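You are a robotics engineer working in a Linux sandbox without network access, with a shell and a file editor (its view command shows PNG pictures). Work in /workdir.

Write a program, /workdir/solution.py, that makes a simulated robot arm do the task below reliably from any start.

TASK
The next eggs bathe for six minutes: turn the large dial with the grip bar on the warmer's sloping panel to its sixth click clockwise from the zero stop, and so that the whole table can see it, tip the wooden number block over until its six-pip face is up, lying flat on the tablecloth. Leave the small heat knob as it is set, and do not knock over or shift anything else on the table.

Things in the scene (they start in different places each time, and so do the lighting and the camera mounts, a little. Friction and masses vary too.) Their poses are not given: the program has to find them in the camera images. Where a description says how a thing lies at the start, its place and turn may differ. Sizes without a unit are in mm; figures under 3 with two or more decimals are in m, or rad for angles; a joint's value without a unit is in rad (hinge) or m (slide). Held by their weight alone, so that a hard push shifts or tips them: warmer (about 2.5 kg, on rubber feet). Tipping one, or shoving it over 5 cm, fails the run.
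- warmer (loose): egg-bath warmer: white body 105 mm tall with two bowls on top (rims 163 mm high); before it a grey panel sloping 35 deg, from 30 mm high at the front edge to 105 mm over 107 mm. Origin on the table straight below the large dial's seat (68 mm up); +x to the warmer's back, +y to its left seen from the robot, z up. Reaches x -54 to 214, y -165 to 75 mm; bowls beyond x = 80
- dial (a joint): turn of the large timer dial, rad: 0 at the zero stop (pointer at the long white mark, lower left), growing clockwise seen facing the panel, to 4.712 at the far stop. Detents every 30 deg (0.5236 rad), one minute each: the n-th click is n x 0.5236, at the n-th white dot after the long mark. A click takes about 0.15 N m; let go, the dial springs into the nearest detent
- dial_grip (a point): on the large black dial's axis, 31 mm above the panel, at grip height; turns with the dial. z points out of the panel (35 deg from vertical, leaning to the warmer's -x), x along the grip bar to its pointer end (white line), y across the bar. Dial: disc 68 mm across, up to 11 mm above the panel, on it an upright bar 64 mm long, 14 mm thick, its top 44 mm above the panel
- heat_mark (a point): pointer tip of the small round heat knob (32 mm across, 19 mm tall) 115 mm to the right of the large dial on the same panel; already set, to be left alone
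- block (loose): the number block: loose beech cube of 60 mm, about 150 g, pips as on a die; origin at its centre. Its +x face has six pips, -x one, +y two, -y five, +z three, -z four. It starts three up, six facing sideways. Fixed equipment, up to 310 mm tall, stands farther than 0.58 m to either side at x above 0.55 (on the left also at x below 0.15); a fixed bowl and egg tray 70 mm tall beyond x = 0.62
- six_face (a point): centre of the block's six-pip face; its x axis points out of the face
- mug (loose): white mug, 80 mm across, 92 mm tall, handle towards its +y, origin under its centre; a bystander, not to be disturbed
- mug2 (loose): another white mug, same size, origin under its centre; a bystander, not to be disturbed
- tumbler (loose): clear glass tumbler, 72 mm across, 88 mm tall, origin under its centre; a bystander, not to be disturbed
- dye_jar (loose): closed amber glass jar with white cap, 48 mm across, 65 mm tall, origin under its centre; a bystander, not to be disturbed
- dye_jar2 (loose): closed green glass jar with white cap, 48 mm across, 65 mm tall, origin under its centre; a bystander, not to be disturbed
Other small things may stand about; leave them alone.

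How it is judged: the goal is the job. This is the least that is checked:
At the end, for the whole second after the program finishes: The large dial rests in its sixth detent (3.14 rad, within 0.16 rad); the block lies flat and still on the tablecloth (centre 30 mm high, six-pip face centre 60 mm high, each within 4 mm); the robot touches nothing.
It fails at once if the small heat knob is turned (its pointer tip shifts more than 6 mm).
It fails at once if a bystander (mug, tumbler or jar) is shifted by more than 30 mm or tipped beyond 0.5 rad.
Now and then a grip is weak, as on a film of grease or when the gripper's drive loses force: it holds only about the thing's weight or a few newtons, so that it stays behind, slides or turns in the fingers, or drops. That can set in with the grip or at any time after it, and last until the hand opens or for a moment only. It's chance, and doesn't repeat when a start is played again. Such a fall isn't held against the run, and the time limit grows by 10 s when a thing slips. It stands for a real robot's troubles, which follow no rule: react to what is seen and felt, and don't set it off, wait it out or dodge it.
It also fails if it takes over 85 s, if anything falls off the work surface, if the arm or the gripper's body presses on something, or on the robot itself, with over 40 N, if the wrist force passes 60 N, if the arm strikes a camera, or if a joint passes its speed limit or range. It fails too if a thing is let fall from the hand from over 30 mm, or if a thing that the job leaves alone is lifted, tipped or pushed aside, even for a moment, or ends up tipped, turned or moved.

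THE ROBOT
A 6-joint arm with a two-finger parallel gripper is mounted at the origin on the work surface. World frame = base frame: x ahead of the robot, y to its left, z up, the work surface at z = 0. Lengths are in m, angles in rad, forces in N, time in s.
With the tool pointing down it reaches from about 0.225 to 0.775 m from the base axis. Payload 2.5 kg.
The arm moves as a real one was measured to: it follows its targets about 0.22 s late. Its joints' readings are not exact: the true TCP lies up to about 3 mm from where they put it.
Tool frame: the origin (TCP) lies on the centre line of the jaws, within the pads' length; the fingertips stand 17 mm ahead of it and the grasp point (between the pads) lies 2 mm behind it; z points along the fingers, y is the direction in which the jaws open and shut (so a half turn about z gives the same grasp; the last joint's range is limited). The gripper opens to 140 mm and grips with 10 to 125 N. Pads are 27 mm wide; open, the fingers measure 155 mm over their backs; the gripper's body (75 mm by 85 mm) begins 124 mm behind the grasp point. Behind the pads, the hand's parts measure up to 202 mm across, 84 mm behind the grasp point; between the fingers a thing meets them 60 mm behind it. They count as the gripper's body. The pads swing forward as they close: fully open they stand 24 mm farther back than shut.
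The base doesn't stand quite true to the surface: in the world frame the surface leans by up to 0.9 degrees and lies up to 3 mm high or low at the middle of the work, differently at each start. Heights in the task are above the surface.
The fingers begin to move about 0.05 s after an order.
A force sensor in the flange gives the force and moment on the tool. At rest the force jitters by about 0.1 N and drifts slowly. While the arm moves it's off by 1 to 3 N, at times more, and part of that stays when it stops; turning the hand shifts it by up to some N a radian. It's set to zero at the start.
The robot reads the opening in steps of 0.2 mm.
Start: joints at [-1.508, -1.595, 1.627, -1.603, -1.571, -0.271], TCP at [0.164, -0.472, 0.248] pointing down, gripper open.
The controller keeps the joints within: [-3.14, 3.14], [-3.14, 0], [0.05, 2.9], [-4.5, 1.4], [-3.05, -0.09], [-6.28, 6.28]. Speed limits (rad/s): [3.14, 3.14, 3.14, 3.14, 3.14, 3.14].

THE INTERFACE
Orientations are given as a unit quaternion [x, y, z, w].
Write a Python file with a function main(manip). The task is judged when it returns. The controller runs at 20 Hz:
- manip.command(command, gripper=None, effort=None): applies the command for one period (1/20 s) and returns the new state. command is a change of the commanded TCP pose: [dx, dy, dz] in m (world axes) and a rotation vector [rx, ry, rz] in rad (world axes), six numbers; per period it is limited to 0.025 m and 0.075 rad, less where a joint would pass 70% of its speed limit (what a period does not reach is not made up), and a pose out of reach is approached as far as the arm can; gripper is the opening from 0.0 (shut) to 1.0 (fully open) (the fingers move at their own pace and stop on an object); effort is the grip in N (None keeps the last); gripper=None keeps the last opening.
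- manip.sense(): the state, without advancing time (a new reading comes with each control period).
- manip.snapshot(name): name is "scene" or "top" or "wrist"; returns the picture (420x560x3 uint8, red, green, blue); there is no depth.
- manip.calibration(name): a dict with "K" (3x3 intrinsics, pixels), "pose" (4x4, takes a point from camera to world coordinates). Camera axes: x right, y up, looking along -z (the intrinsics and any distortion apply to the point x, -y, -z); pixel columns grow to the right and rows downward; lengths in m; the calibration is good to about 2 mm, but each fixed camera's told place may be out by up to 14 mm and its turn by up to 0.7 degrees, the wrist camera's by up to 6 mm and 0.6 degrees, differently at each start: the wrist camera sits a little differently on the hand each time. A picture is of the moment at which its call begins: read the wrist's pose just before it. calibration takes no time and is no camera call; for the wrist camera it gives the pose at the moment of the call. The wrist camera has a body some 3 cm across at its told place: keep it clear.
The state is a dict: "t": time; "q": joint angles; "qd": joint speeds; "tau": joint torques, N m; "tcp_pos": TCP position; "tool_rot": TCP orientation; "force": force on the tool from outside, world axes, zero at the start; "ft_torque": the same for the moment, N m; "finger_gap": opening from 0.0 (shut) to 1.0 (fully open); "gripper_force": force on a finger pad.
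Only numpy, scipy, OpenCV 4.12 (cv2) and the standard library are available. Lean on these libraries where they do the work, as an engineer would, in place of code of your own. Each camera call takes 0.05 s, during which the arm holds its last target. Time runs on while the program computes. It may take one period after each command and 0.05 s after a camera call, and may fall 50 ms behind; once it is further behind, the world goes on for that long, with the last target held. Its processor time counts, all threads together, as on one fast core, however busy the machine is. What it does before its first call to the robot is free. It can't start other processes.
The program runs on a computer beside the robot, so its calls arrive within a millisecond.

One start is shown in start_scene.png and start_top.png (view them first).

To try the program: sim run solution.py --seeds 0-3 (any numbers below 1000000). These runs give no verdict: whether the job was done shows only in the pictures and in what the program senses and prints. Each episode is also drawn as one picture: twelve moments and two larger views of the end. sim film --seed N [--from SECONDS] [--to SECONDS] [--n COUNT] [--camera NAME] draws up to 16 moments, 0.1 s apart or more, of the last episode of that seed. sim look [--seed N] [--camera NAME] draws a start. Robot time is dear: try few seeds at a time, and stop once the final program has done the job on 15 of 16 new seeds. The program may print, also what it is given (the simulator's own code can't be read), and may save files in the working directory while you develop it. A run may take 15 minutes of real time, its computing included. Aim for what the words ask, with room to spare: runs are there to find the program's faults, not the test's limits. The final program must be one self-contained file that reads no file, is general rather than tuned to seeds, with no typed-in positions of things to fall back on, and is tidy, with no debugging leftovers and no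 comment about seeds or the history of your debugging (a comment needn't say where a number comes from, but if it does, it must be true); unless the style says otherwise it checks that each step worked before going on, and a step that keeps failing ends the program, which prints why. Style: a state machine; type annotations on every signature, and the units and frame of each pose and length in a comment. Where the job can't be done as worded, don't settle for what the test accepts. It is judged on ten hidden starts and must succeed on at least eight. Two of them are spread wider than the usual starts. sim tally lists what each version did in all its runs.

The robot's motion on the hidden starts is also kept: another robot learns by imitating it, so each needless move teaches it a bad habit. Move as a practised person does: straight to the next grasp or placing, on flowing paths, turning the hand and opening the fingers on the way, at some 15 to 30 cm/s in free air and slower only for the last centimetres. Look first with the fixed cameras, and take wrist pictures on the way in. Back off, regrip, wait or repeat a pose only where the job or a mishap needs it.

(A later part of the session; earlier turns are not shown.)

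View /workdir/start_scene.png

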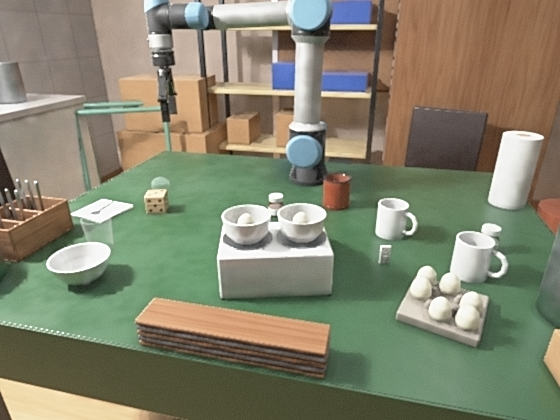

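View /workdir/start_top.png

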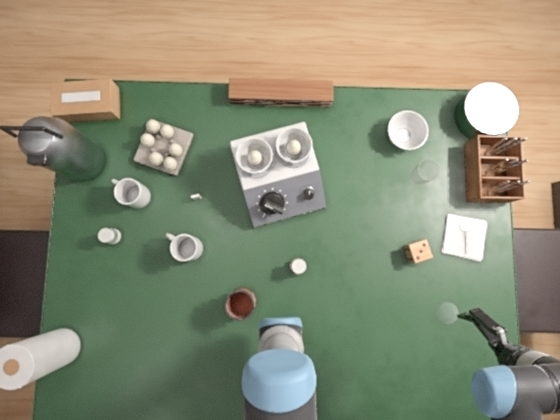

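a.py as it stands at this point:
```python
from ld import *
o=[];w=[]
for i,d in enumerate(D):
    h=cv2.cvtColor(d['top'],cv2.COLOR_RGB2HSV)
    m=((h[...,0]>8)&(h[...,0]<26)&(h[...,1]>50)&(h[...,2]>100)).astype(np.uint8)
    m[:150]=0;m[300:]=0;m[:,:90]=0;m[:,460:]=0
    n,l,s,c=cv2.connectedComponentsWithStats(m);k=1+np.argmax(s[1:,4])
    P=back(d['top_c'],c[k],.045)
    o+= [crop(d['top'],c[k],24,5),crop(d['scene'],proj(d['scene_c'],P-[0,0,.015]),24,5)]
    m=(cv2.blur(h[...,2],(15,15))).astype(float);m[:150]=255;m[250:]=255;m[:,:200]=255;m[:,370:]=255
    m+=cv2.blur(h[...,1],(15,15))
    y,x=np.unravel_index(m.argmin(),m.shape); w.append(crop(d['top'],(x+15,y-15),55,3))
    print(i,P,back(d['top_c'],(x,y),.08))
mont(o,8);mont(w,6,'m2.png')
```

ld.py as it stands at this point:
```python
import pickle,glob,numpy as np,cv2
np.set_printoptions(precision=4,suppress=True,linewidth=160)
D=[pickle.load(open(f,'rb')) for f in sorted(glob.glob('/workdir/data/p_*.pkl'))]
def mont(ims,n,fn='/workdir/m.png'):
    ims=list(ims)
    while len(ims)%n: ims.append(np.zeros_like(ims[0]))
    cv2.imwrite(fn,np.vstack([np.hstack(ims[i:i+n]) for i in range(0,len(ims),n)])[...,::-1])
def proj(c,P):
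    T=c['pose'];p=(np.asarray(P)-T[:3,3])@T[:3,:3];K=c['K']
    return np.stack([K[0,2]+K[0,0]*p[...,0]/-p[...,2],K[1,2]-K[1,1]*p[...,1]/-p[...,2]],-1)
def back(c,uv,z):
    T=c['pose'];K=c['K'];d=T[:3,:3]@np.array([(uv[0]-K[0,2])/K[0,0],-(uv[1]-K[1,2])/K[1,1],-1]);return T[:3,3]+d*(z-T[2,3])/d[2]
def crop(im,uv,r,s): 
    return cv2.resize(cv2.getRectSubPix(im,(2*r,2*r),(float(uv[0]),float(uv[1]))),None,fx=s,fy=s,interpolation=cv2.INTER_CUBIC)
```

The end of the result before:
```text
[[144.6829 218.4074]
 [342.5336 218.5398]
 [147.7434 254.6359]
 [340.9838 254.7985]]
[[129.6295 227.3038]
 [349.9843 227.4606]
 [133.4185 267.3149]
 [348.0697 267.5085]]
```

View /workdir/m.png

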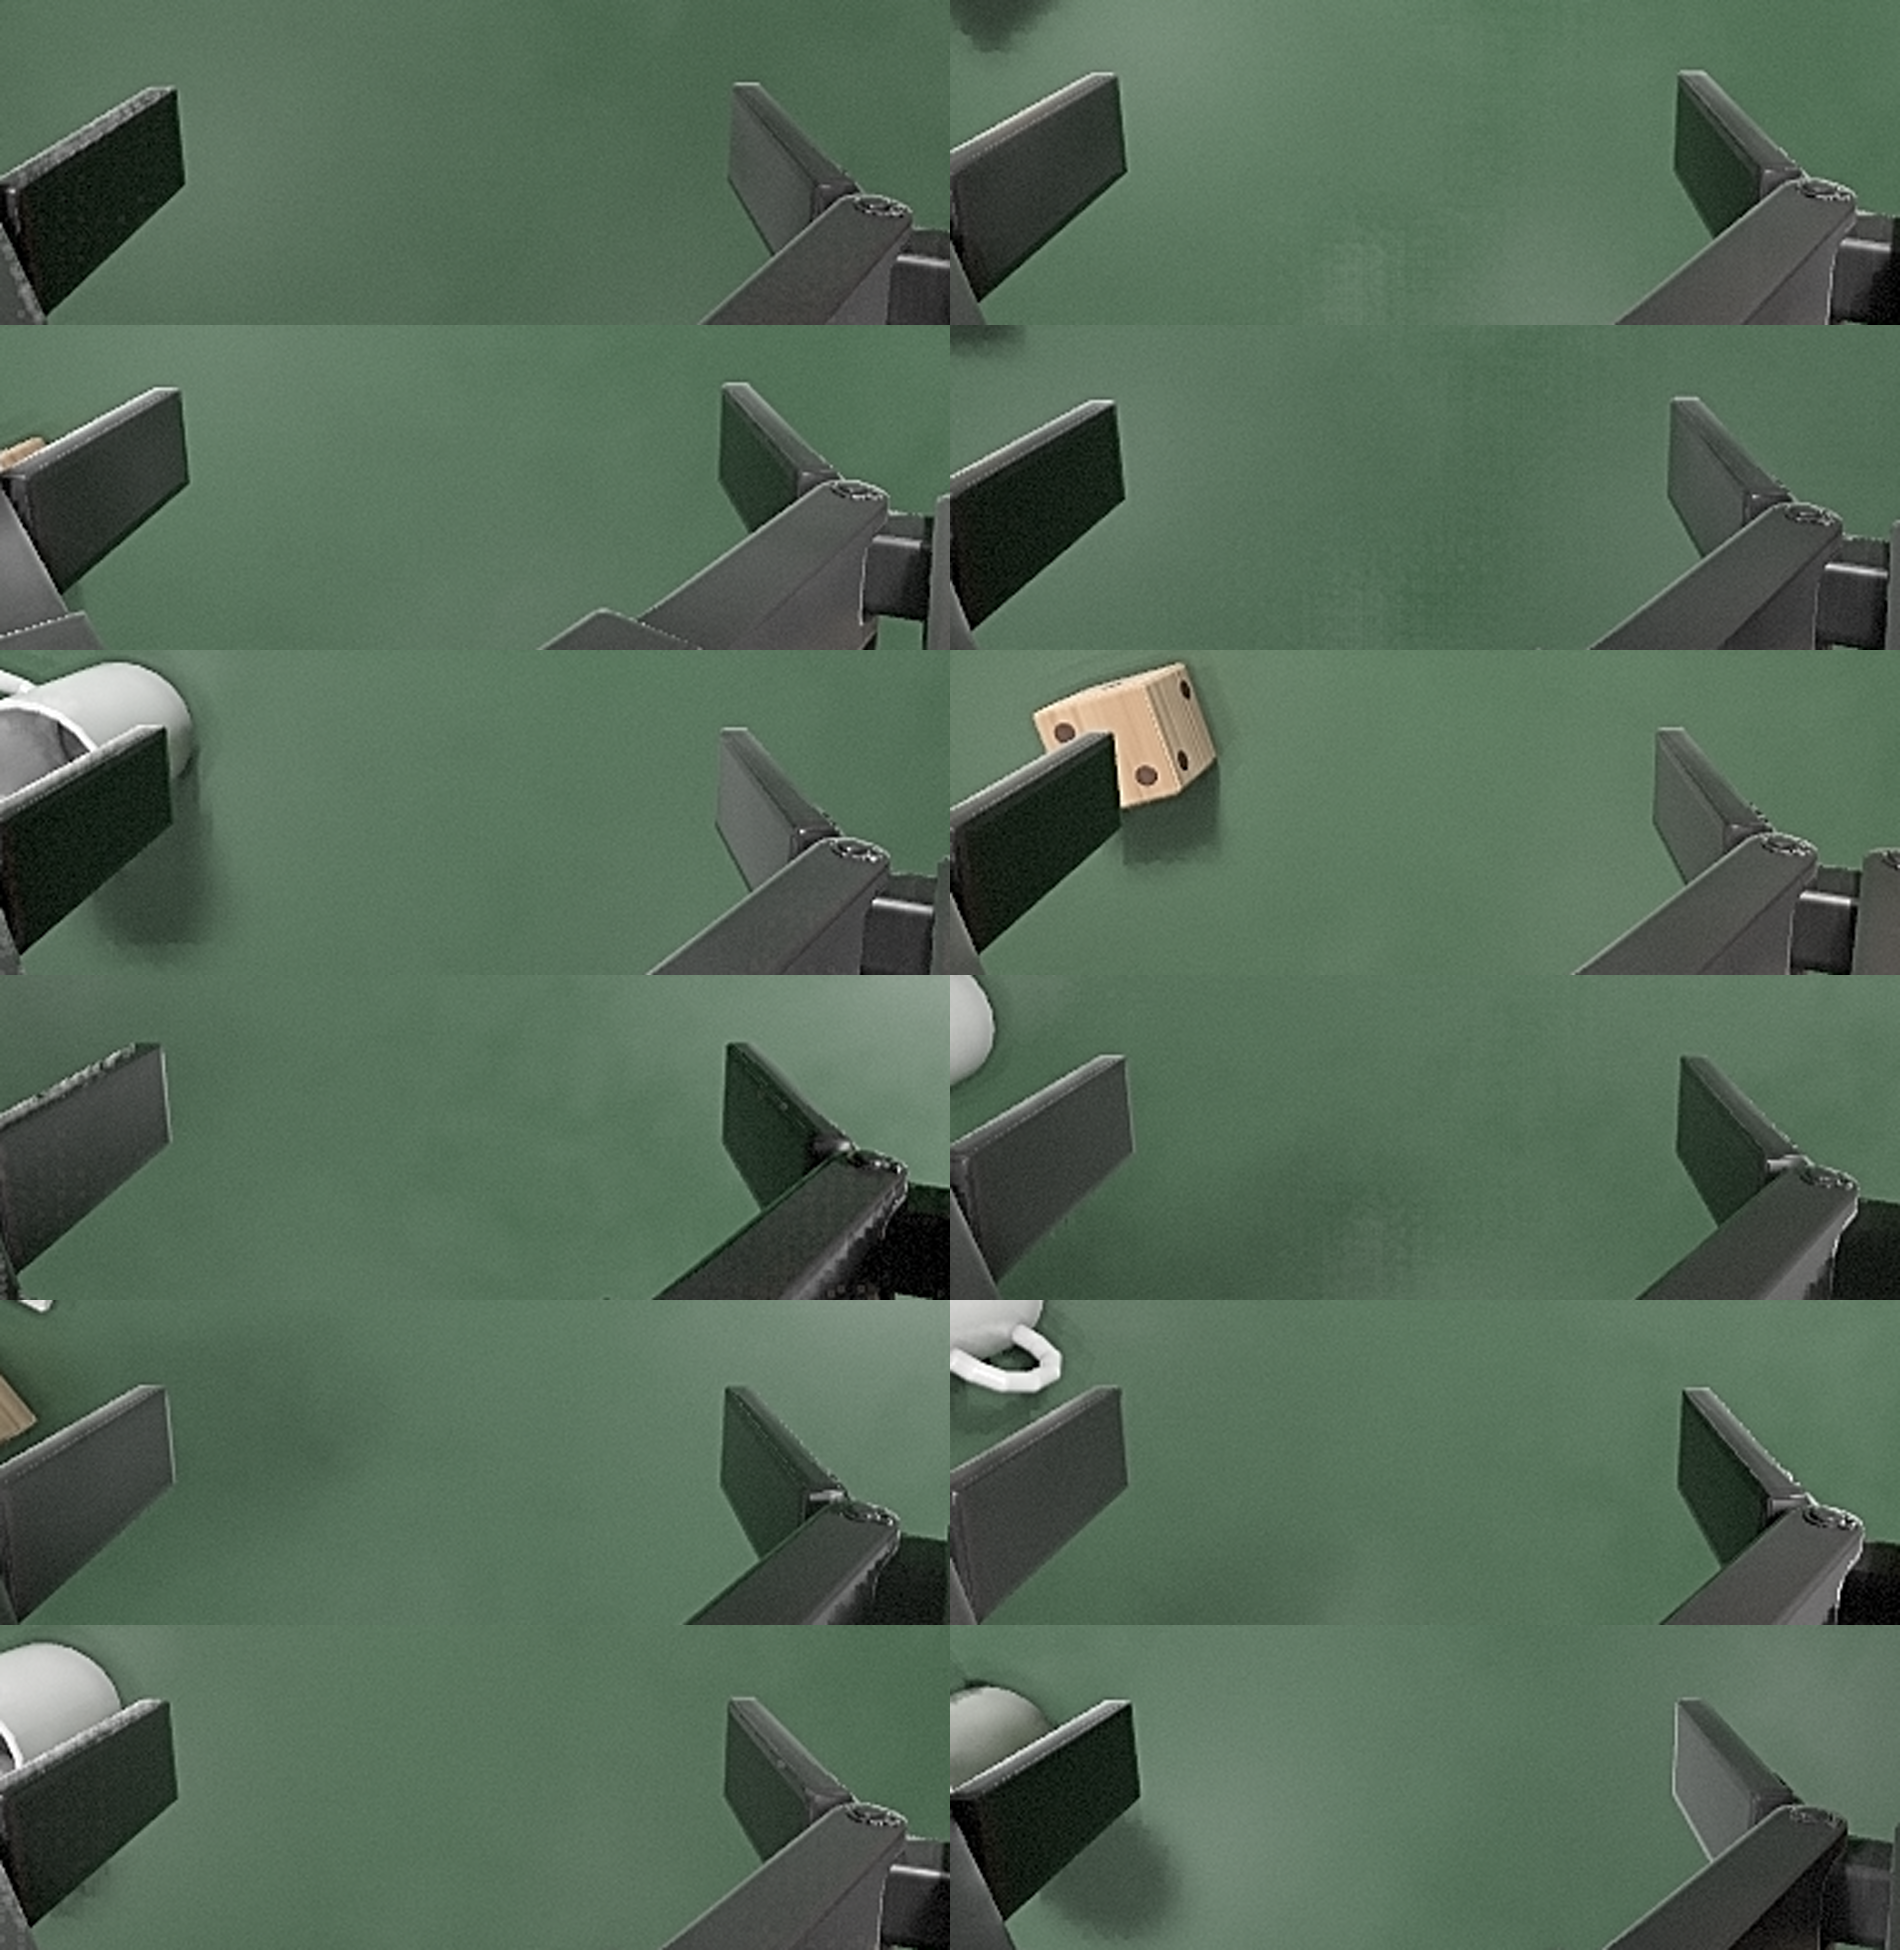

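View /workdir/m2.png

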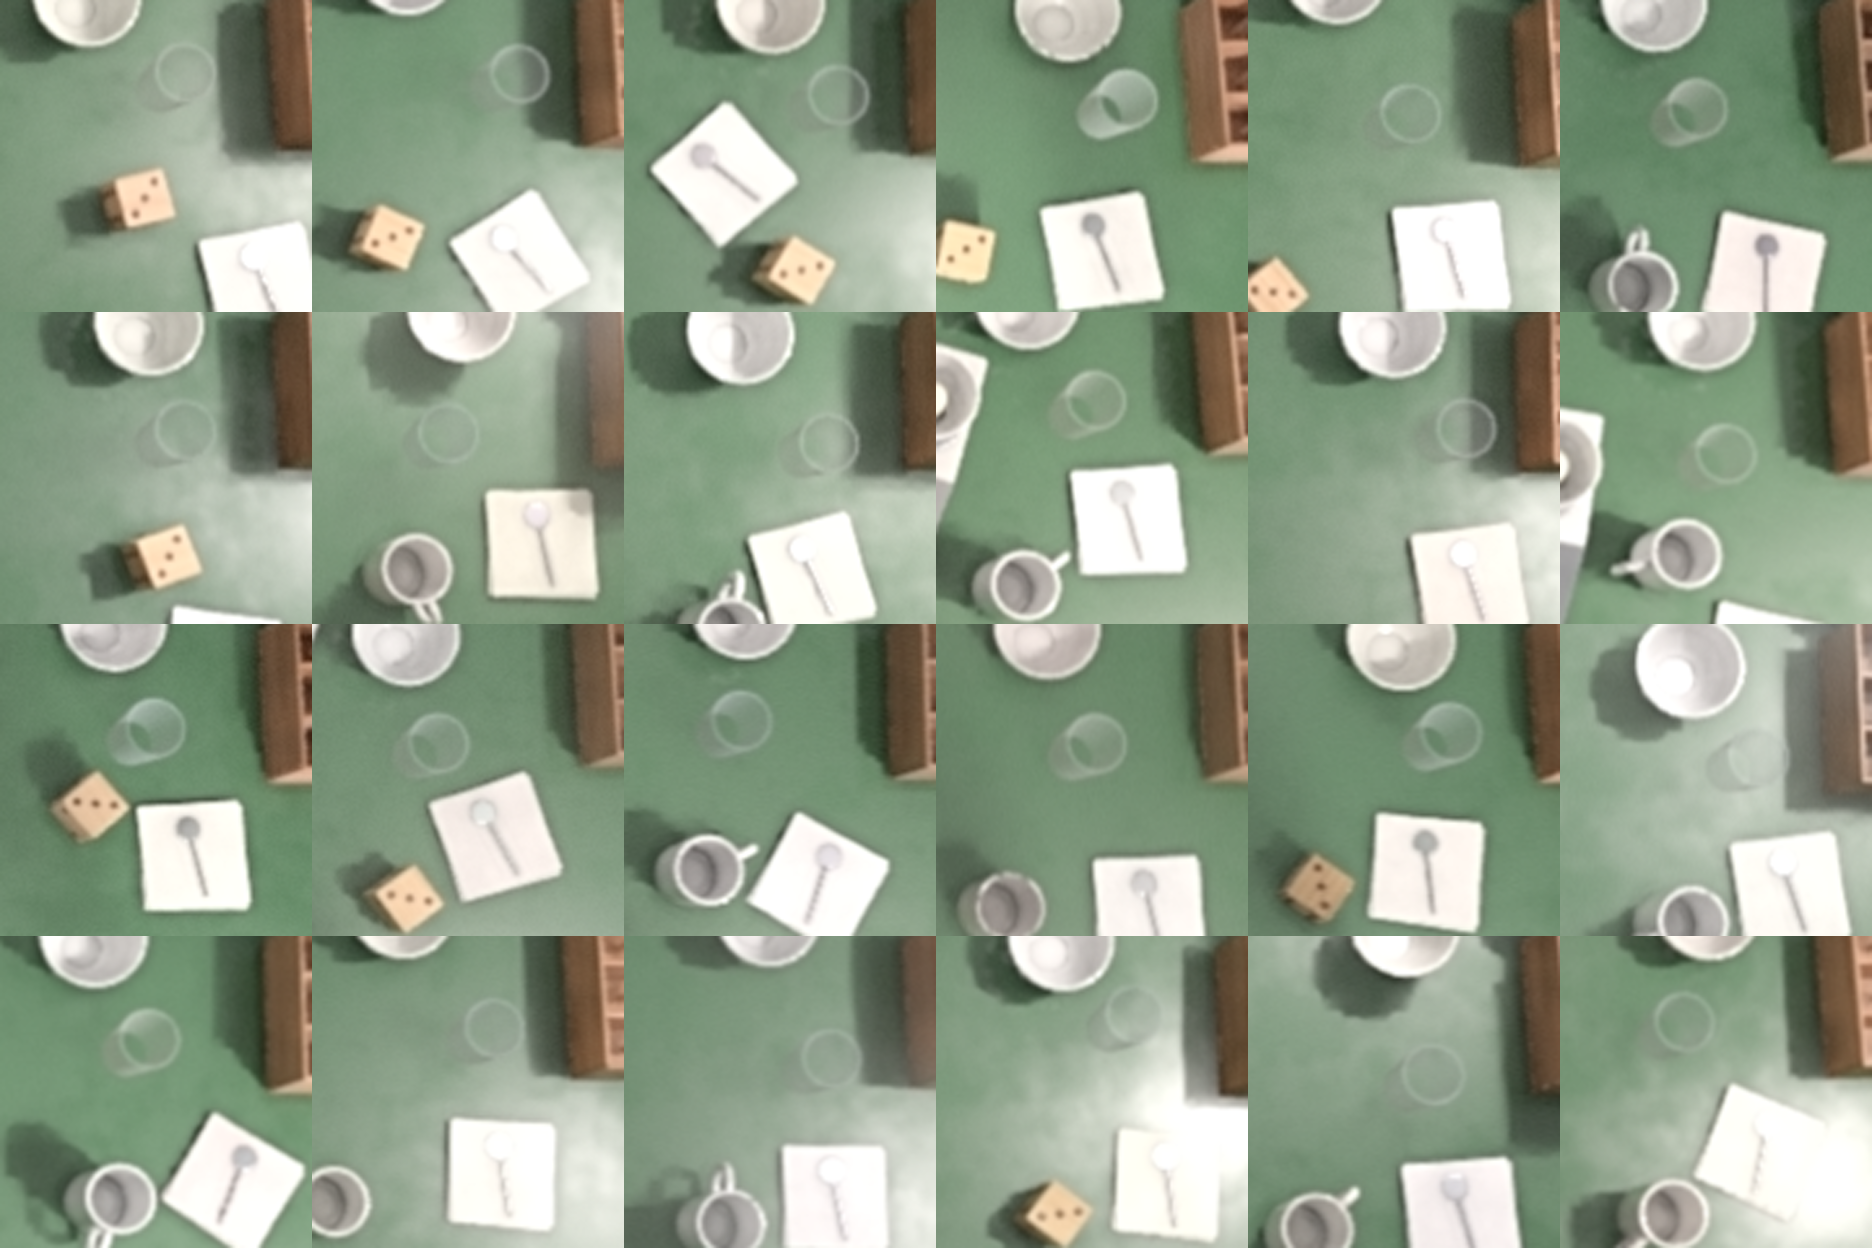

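```bash
cd /workdir; mkdir -p src; cat > src/a_head.py <<'E'
"""Set the egg warmer's timer dial to its sixth click and tip the number block six up.

Units are m, rad, N and s unless a comment says otherwise. A pose is a 4x4 matrix that takes
points from a thing's own frame to the world (robot base) frame unless another frame is named.
"""
from __future__ import annotations

from collections import deque
from collections.abc import Callable, Iterator
from dataclasses import dataclass, replace
from enum import Enum, auto
from typing import Any

import cv2
import numpy as np
from scipy.optimize import least_squares
from scipy.spatial.transform import Rotation

Array = np.ndarray
cv2.setNumThreads(1)


class StepFailed(Exception):
    """A step's check did not pass; the message says why."""


# ---------------------------------------------------------------- geometry

def pose(position: Any = (0, 0, 0), rotvec: Any = (0, 0, 0)) -> Array:
    """Pose from a position (m) and a rotation vector (rad), both in the parent frame."""
    result = np.eye(4)
    result[:3, :3] = cv2.Rodrigues(np.array(rotvec, float))[0]
    result[:3, 3] = position
    return result


def upright(x: float, y: float, z: float, yaw: float) -> Array:
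    """Pose at x, y, z (m, world), turned by yaw (rad) about the vertical."""
    return pose((x, y, z), (0, 0, yaw))


def apply(poses: Array, points: Array) -> Array:
    """Points (n x 3, m) taken through one pose, or through each of a stack of poses."""
    return points @ np.swapaxes(poses[..., :3, :3], -1, -2) + poses[..., None, :3, 3]


def moved(start: Array, shift: Any) -> Array:
    """The pose shifted by a vector (m, world)."""
    return pose(shift) @ start


def backed(tool: Array, distance: float) -> Array:
    """The tool pose drawn back along its fingers by a distance (m)."""
    return tool @ pose((0, 0, -distance))


def difference(start: Array, end: Array) -> Array:
    """Shift (m) and rotation vector (rad) from one pose to another, in world axes."""
    turn = Rotation.from_matrix(end[:3, :3] @ start[:3, :3].T).as_rotvec()
    return np.r_[end[:3, 3] - start[:3, 3], turn]


def advanced(start: Array, change: Array) -> Array:
    """The pose after a change as given by difference()."""
    result = pose(start[:3, 3] + change[:3], change[3:])
    result[:3, :3] = result[:3, :3] @ start[:3, :3]
    return result


def grid(*axes: Any) -> Array:
    """All combinations of the given coordinates, one to a row."""
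    return np.stack(np.meshgrid(*axes, indexing="ij"), -1).reshape(-1, len(axes)).astype(float)


def circle(angles: Array) -> Array:
    """Unit vectors (n x 2) at the given angles (rad)."""
    return np.stack([np.cos(angles), np.sin(angles)], -1)


# ---------------------------------------------------------------- cameras

@dataclass
class View:
    """A picture with its calibration."""
    image: Array   # rows x columns x RGB
    K: Array       # intrinsics, pixels
    camera: Array  # pose of the camera, world

    def project(self, points: Array) -> Array:
        """Pixels (column, row) of world points (m)."""
        local = (points - self.camera[:3, 3]) @ self.camera[:3, :3]
        return self.K[:2, 2] + local[..., :2] / local[..., 2:] * (-self.K[0, 0], self.K[1, 1])

    def at_height(self, pixel: Array, z: float) -> Array:
        """World point (m) seen at a pixel, if it is z (m) high."""
        ray = self.camera[:3, :3] @ (np.linalg.solve(self.K, [*pixel, 1.0]) * (1, -1, -1))
        return self.camera[:3, 3] + ray * (z - self.camera[2, 3]) / ray[2]

    def scale(self, point: Array) -> float:
        """Pixels per metre at a world point (m)."""
        depth = (self.camera[:3, 3] - point) @ self.camera[:3, 2]
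        return self.K[0, 0] / max(depth, 0.05)

    def shows(self, point: Array, margin: float) -> bool:
        """Whether a world point (m) is in the picture, with a margin (m) around it."""
        pixel, border = self.project(point), margin * self.scale(point)
        ahead = (self.camera[:3, 3] - point) @ self.camera[:3, 2] > 0.1
        return bool(ahead and np.all(pixel > border) and np.all(pixel < np.array(self.image.shape[1::-1]) - border))


def sample(image: Array, pixels: Array) -> Array:
    """Interpolated values of a float32 image at an array of pixels (column, row)."""
    flat = pixels.reshape(-1, pixels.shape[-2], 2).astype(np.float32)
    values = cv2.remap(image, flat, None, cv2.INTER_LINEAR, borderMode=cv2.BORDER_REPLICATE)
    return values.reshape(pixels.shape[:-1] + image.shape[2:])


def brightness(image: Array) -> Array:
    """Grey values, 0 to 255."""
    return cv2.cvtColor(image, cv2.COLOR_RGB2GRAY).astype(np.float32)


def greenness(image: Array) -> Array:
    """Excess of green over red and blue, as a share of green: high on the tablecloth."""
    red, green, blue = cv2.split(cv2.GaussianBlur(image.astype(np.float32), (0, 0), 0.7))
    return (green - np.maximum(red, blue)) / (green + 10)


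def disc(radius: float) -> Array:
    """Round structuring element; the radius is in pixels."""
    return cv2.getStructuringElement(cv2.MORPH_ELLIPSE, (2 * int(round(radius)) + 1,) * 2)

E
cat > a.py <<'E'
from ld import *
exec(open('src/a_head.py').read())
o=[]
for d in D[::2]:
    g=greenness(d['top']); im=d['top'].astype(np.float32)
    r,gg,b=cv2.split(im); w=(r-b)/(r+b+10)
    o.append(np.dstack([np.clip(w*800,0,255),np.clip(g*2000,0,255),0*g]).astype(np.uint8)[60:330,60:540])
mont(o,3)
for i,p in [(0,(.4973,-.4068)),(3,(.4374,-.267)),(16,(.4204,-.3185)),(12,(.5171,-.3485))]:
    d=D[i];u=proj(d['top_c'],[*p,.045]).round().astype(int)
    print(d['top'][u[1]+3,u[0]-20:u[0]+14:2].T)
E
python3 a.py
```

View /workdir/m.png

```text
[[ 74  69  65  65 122 136 140 227 255 248 251 255 255 255 255 255 250]
 [ 87  81  71  60 103 110 109 191 217 209 212 218 219 221 222 223 227]
 [ 71  65  56  42  80  83  81 161 186 178 182 187 188 189 190 192 198]]
[[133 132 124 109  88 118 248 255 158 245 255 255 255 255 255 251 152]
 [165 163 153 130  92 105 223 227 128 217 235 235 234 232 233 236 157]
 [132 130 121  99  62  71 184 186  88 175 191 191 189 186 187 193 118]]
[[ 89  89  76  83 109 157 179 187 183 185 191 181 193 194 186 176 126]
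 [110 107  87  82  97 136 152 157 151 152 158 149 160 162 159 161 131]
 [ 88  86  67  61  74 109 120 123 116 117 124 115 125 127 124 128 100]]
[[ 95  90  85  98 138 152 162 206 226 229 233 232 232 235 236 240 221]
 [124 117 105 104 129 134 136 176 193 195 198 197 196 200 204 215 210]
 [ 95  89  77  78 104 108 109 145 160 161 164 163 162 165 169 182 178]]
```

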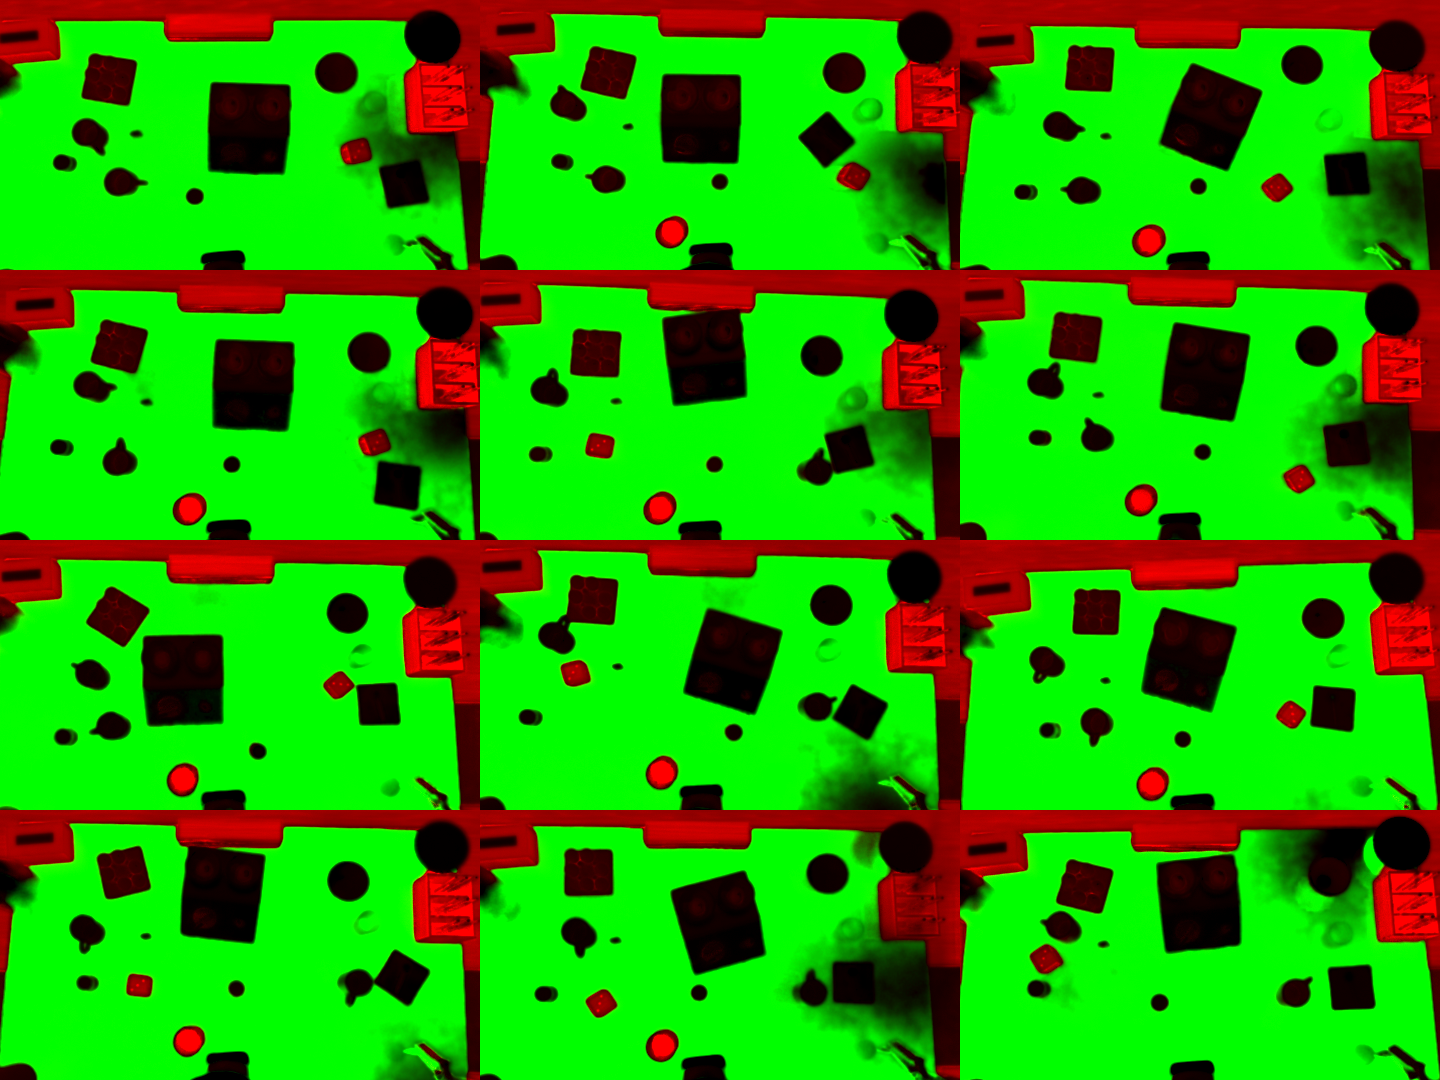

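```bash
cd /workdir; cat > src/b_warm.py <<'E'
# ---------------------------------------------------------------- finding the warmer

SLOPE = np.radians(35)
CLICK = np.pi / 6
TARGET_CLICK = 6
ZERO_ANGLE = np.radians(135)  # of the zero mark, anticlockwise from straight up the panel
# Panel frame in the warmer's frame: origin at the dial's seat, x up the slope, z out of the panel.
PANEL = pose((0, 0, 0.068), (0, -SLOPE, 0))
KNOB = np.array([0, -0.115, 0.019])  # top of the heat knob, panel frame


def panel_ring(radius: float, angles: Array, height: float = 0.0) -> Array:
    """Points (m, panel frame) on a circle about the dial's axis, at a height above the panel."""
    return np.c_[radius * circle(angles), np.full(len(angles), height)]


def find_warmer(top: View) -> Array:
    """Pose of the panel, from the black dial, the grey panel and the white body seen from above."""
    grey = np.log(brightness(top.image) + 10)
    cloth = np.clip(greenness(top.image) / 0.08, 0, 1)
    radius = 0.034 * top.scale(np.array([0.5, 0, 0.08]))
    inner, outer = (disc(r).astype(np.float32) for r in (0.85 * radius, 1.5 * radius))
    darkness = cv2.filter2D(grey - 2 * cloth, -1, outer / outer.sum()) - cv2.filter2D(grey, -1, inner / inner.sum())

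    # Probes in the warmer's frame: its upper surfaces, and the table just beyond their edges.
    across = np.linspace(-0.158, 0.068, 12)
    slope = apply(PANEL, grid([-0.056, 0.058], across, [0]))
    deck = grid([0.061, 0.206], across, [0.105])
    along = np.linspace(-0.04, 0.2, 12)
    heights = np.minimum(0.105, 0.068 + along * np.tan(SLOPE))
    sides = [np.c_[along, np.full(12, y), heights] for y in (-0.158, 0.068, -0.175, 0.085)]
    inside = np.vstack([slope, deck, *sides[:2]])
    outside = np.vstack([*sides[2:], grid([-0.064], across, [0.03])])
    dial = apply(PANEL, panel_ring(0.027, np.arange(12) * CLICK, 0.011))
    surround = apply(PANEL, panel_ring(0.042, np.arange(12) * CLICK))

    def scores(places: Array) -> Array:
        """How well each row of x, y (m, world) and yaw explains the picture."""
        poses = np.tile(np.eye(4), (len(places), 1, 1))
        poses[:, :3, :3] = Rotation.from_euler("z", places[:, 2:]).as_matrix()
        poses[:, :2, 3] = places[:, :2]

        def mean(image: Array, points: Array) -> Array:
            return sample(image, top.project(apply(poses, points))).mean(1)

        return (mean(cloth, outside) - 2 * mean(cloth, inside)
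                + np.minimum(mean(grey, deck[:12]) - mean(grey, slope[12:]), 0.8)
                + np.minimum(mean(grey, surround) - mean(grey, dial), 1.0))

    places = []
    for _ in range(5):
        pixel = cv2.minMaxLoc(darkness)[3]
        cv2.circle(darkness, pixel, int(2 * radius), -9.0, -1)
        x, y, _ = top.at_height(np.array(pixel), 0.08)
        places.append(grid([x], [y], np.radians(np.arange(-180, 180, 4))))
    places = np.vstack(places)
    for step in (0.005, 0.002):
        offsets = step * np.arange(-3, 4)
        places = places[scores(places).argmax()] + grid(offsets, offsets, 5 * offsets)
    score = scores(places)
    if score.max() < 0.8:
        raise StepFailed("the warmer is not in the top picture")
    x, y, yaw = places[score >= score.max() - 0.03].mean(0)
    return upright(x, y, 0, yaw) @ PANEL

E
cat > src/e_arm.py <<'E'
# ---------------------------------------------------------------- the arm

PERIOD = 0.05
LINKS = (0.1625, 0.425, 0.3922, 0.1333, 0.0997)  # shoulder height, upper arm, forearm, wrist offsets
WRIST_TO_TCP = 0.3264
JOINT_LOW = np.array([-3.14, -3.14, 0.05, -4.5, -3.05, -6.28])
JOINT_HIGH = np.array([3.14, 0.0, 2.9, 1.4, -0.09, 6.28])


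def solve_arm(tools: Array) -> tuple[Array, Array]:
    """Joint angles (n x 6, the last modulo a turn; NaN out of reach) for a stack of tool poses,
    and the arm's centre line (n x 5 x 3, m, world): shoulder, elbow and the three wrist corners."""
    height, upper, fore, side, drop = LINKS
    x_axis, z_axis = tools[:, :3, 0], tools[:, :3, 2]
    wrist = tools[:, :3, 3] - WRIST_TO_TCP * z_axis
    up = np.array([0, 0, 1.0])
    with np.errstate(invalid="ignore", divide="ignore"):
        pan = np.arctan2(wrist[:, 1], wrist[:, 0]) - np.arcsin(side / np.hypot(wrist[:, 0], wrist[:, 1]))
        out = np.c_[circle(pan), np.zeros(len(pan))]
        left = np.cross(up, out)
        bend = -np.arccos((z_axis * left).sum(1))
        hang = np.cross(left, z_axis) / np.sin(bend)[:, None]  # from the second wrist corner to the third
        corner = wrist - drop * hang
        reach, rise = (corner * out).sum(1), corner[:, 2] - height
        elbow = np.arccos((reach ** 2 + rise ** 2 - upper ** 2 - fore ** 2) / (2 * upper * fore))
    lift = -np.arctan2(rise, reach) - np.arctan2(fore * np.sin(elbow), upper + fore * np.cos(elbow))
    pitch = np.arctan2(hang[:, 2], (hang * out).sum(1))
    roll = np.arctan2((np.cross(hang, x_axis) * z_axis).sum(1), (hang * x_axis).sum(1))
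    joints = np.c_[pan, lift, elbow, -np.pi / 2 - pitch - lift - elbow, bend, roll]
    shoulder = np.tile(height * up, (len(pan), 1))
    knee = shoulder + upper * (np.cos(lift)[:, None] * out - np.sin(lift)[:, None] * up)
    return joints, np.stack([shoulder, knee, corner - side * left, corner, wrist], 1)

E
cat > a.py <<'E'
from ld import *
import time
exec(open('src/a_head.py').read()+open('src/b_warm.py').read()+open('src/e_arm.py').read())
w=[]
for d in D:
    v=View(d['top'],d['top_c']['K'],d['top_c']['pose'])
    t=time.time();P=find_warmer(v);t=time.time()-t
    c=v.project(P[:3,3])+[15,-15];im=crop(d['top'],c,55,3)
    pts=np.vstack([grid([-.066,.065],[-.165,.075],[0]),panel_ring(.034,np.arange(12)*CLICK,.011),[KNOB]])
    for u in (v.project(apply(P,pts))-c)*3+164.5: cv2.circle(im,tuple(u.round().astype(int)),2,(255,0,0),-1)
    w.append(im)
print(t);mont(w,6)
s=D[0]['s'];T=pose(s['tcp_pos'],Rotation.from_quat(s['tool_rot']).as_rotvec())
print(solve_arm(T[None]),s['q'])
E
python3 a.py
```

View /workdir/m.png

```text
Traceback (most recent call last):
  File "/workdir/a.py", line 7, in <module>
    t=time.time();P=find_warmer(v);t=time.time()-t
                    ~~~~~~~~~~~^^^
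  File "<string>", line 194, in find_warmer
StepFailed: the warmer is not in the top picture
```

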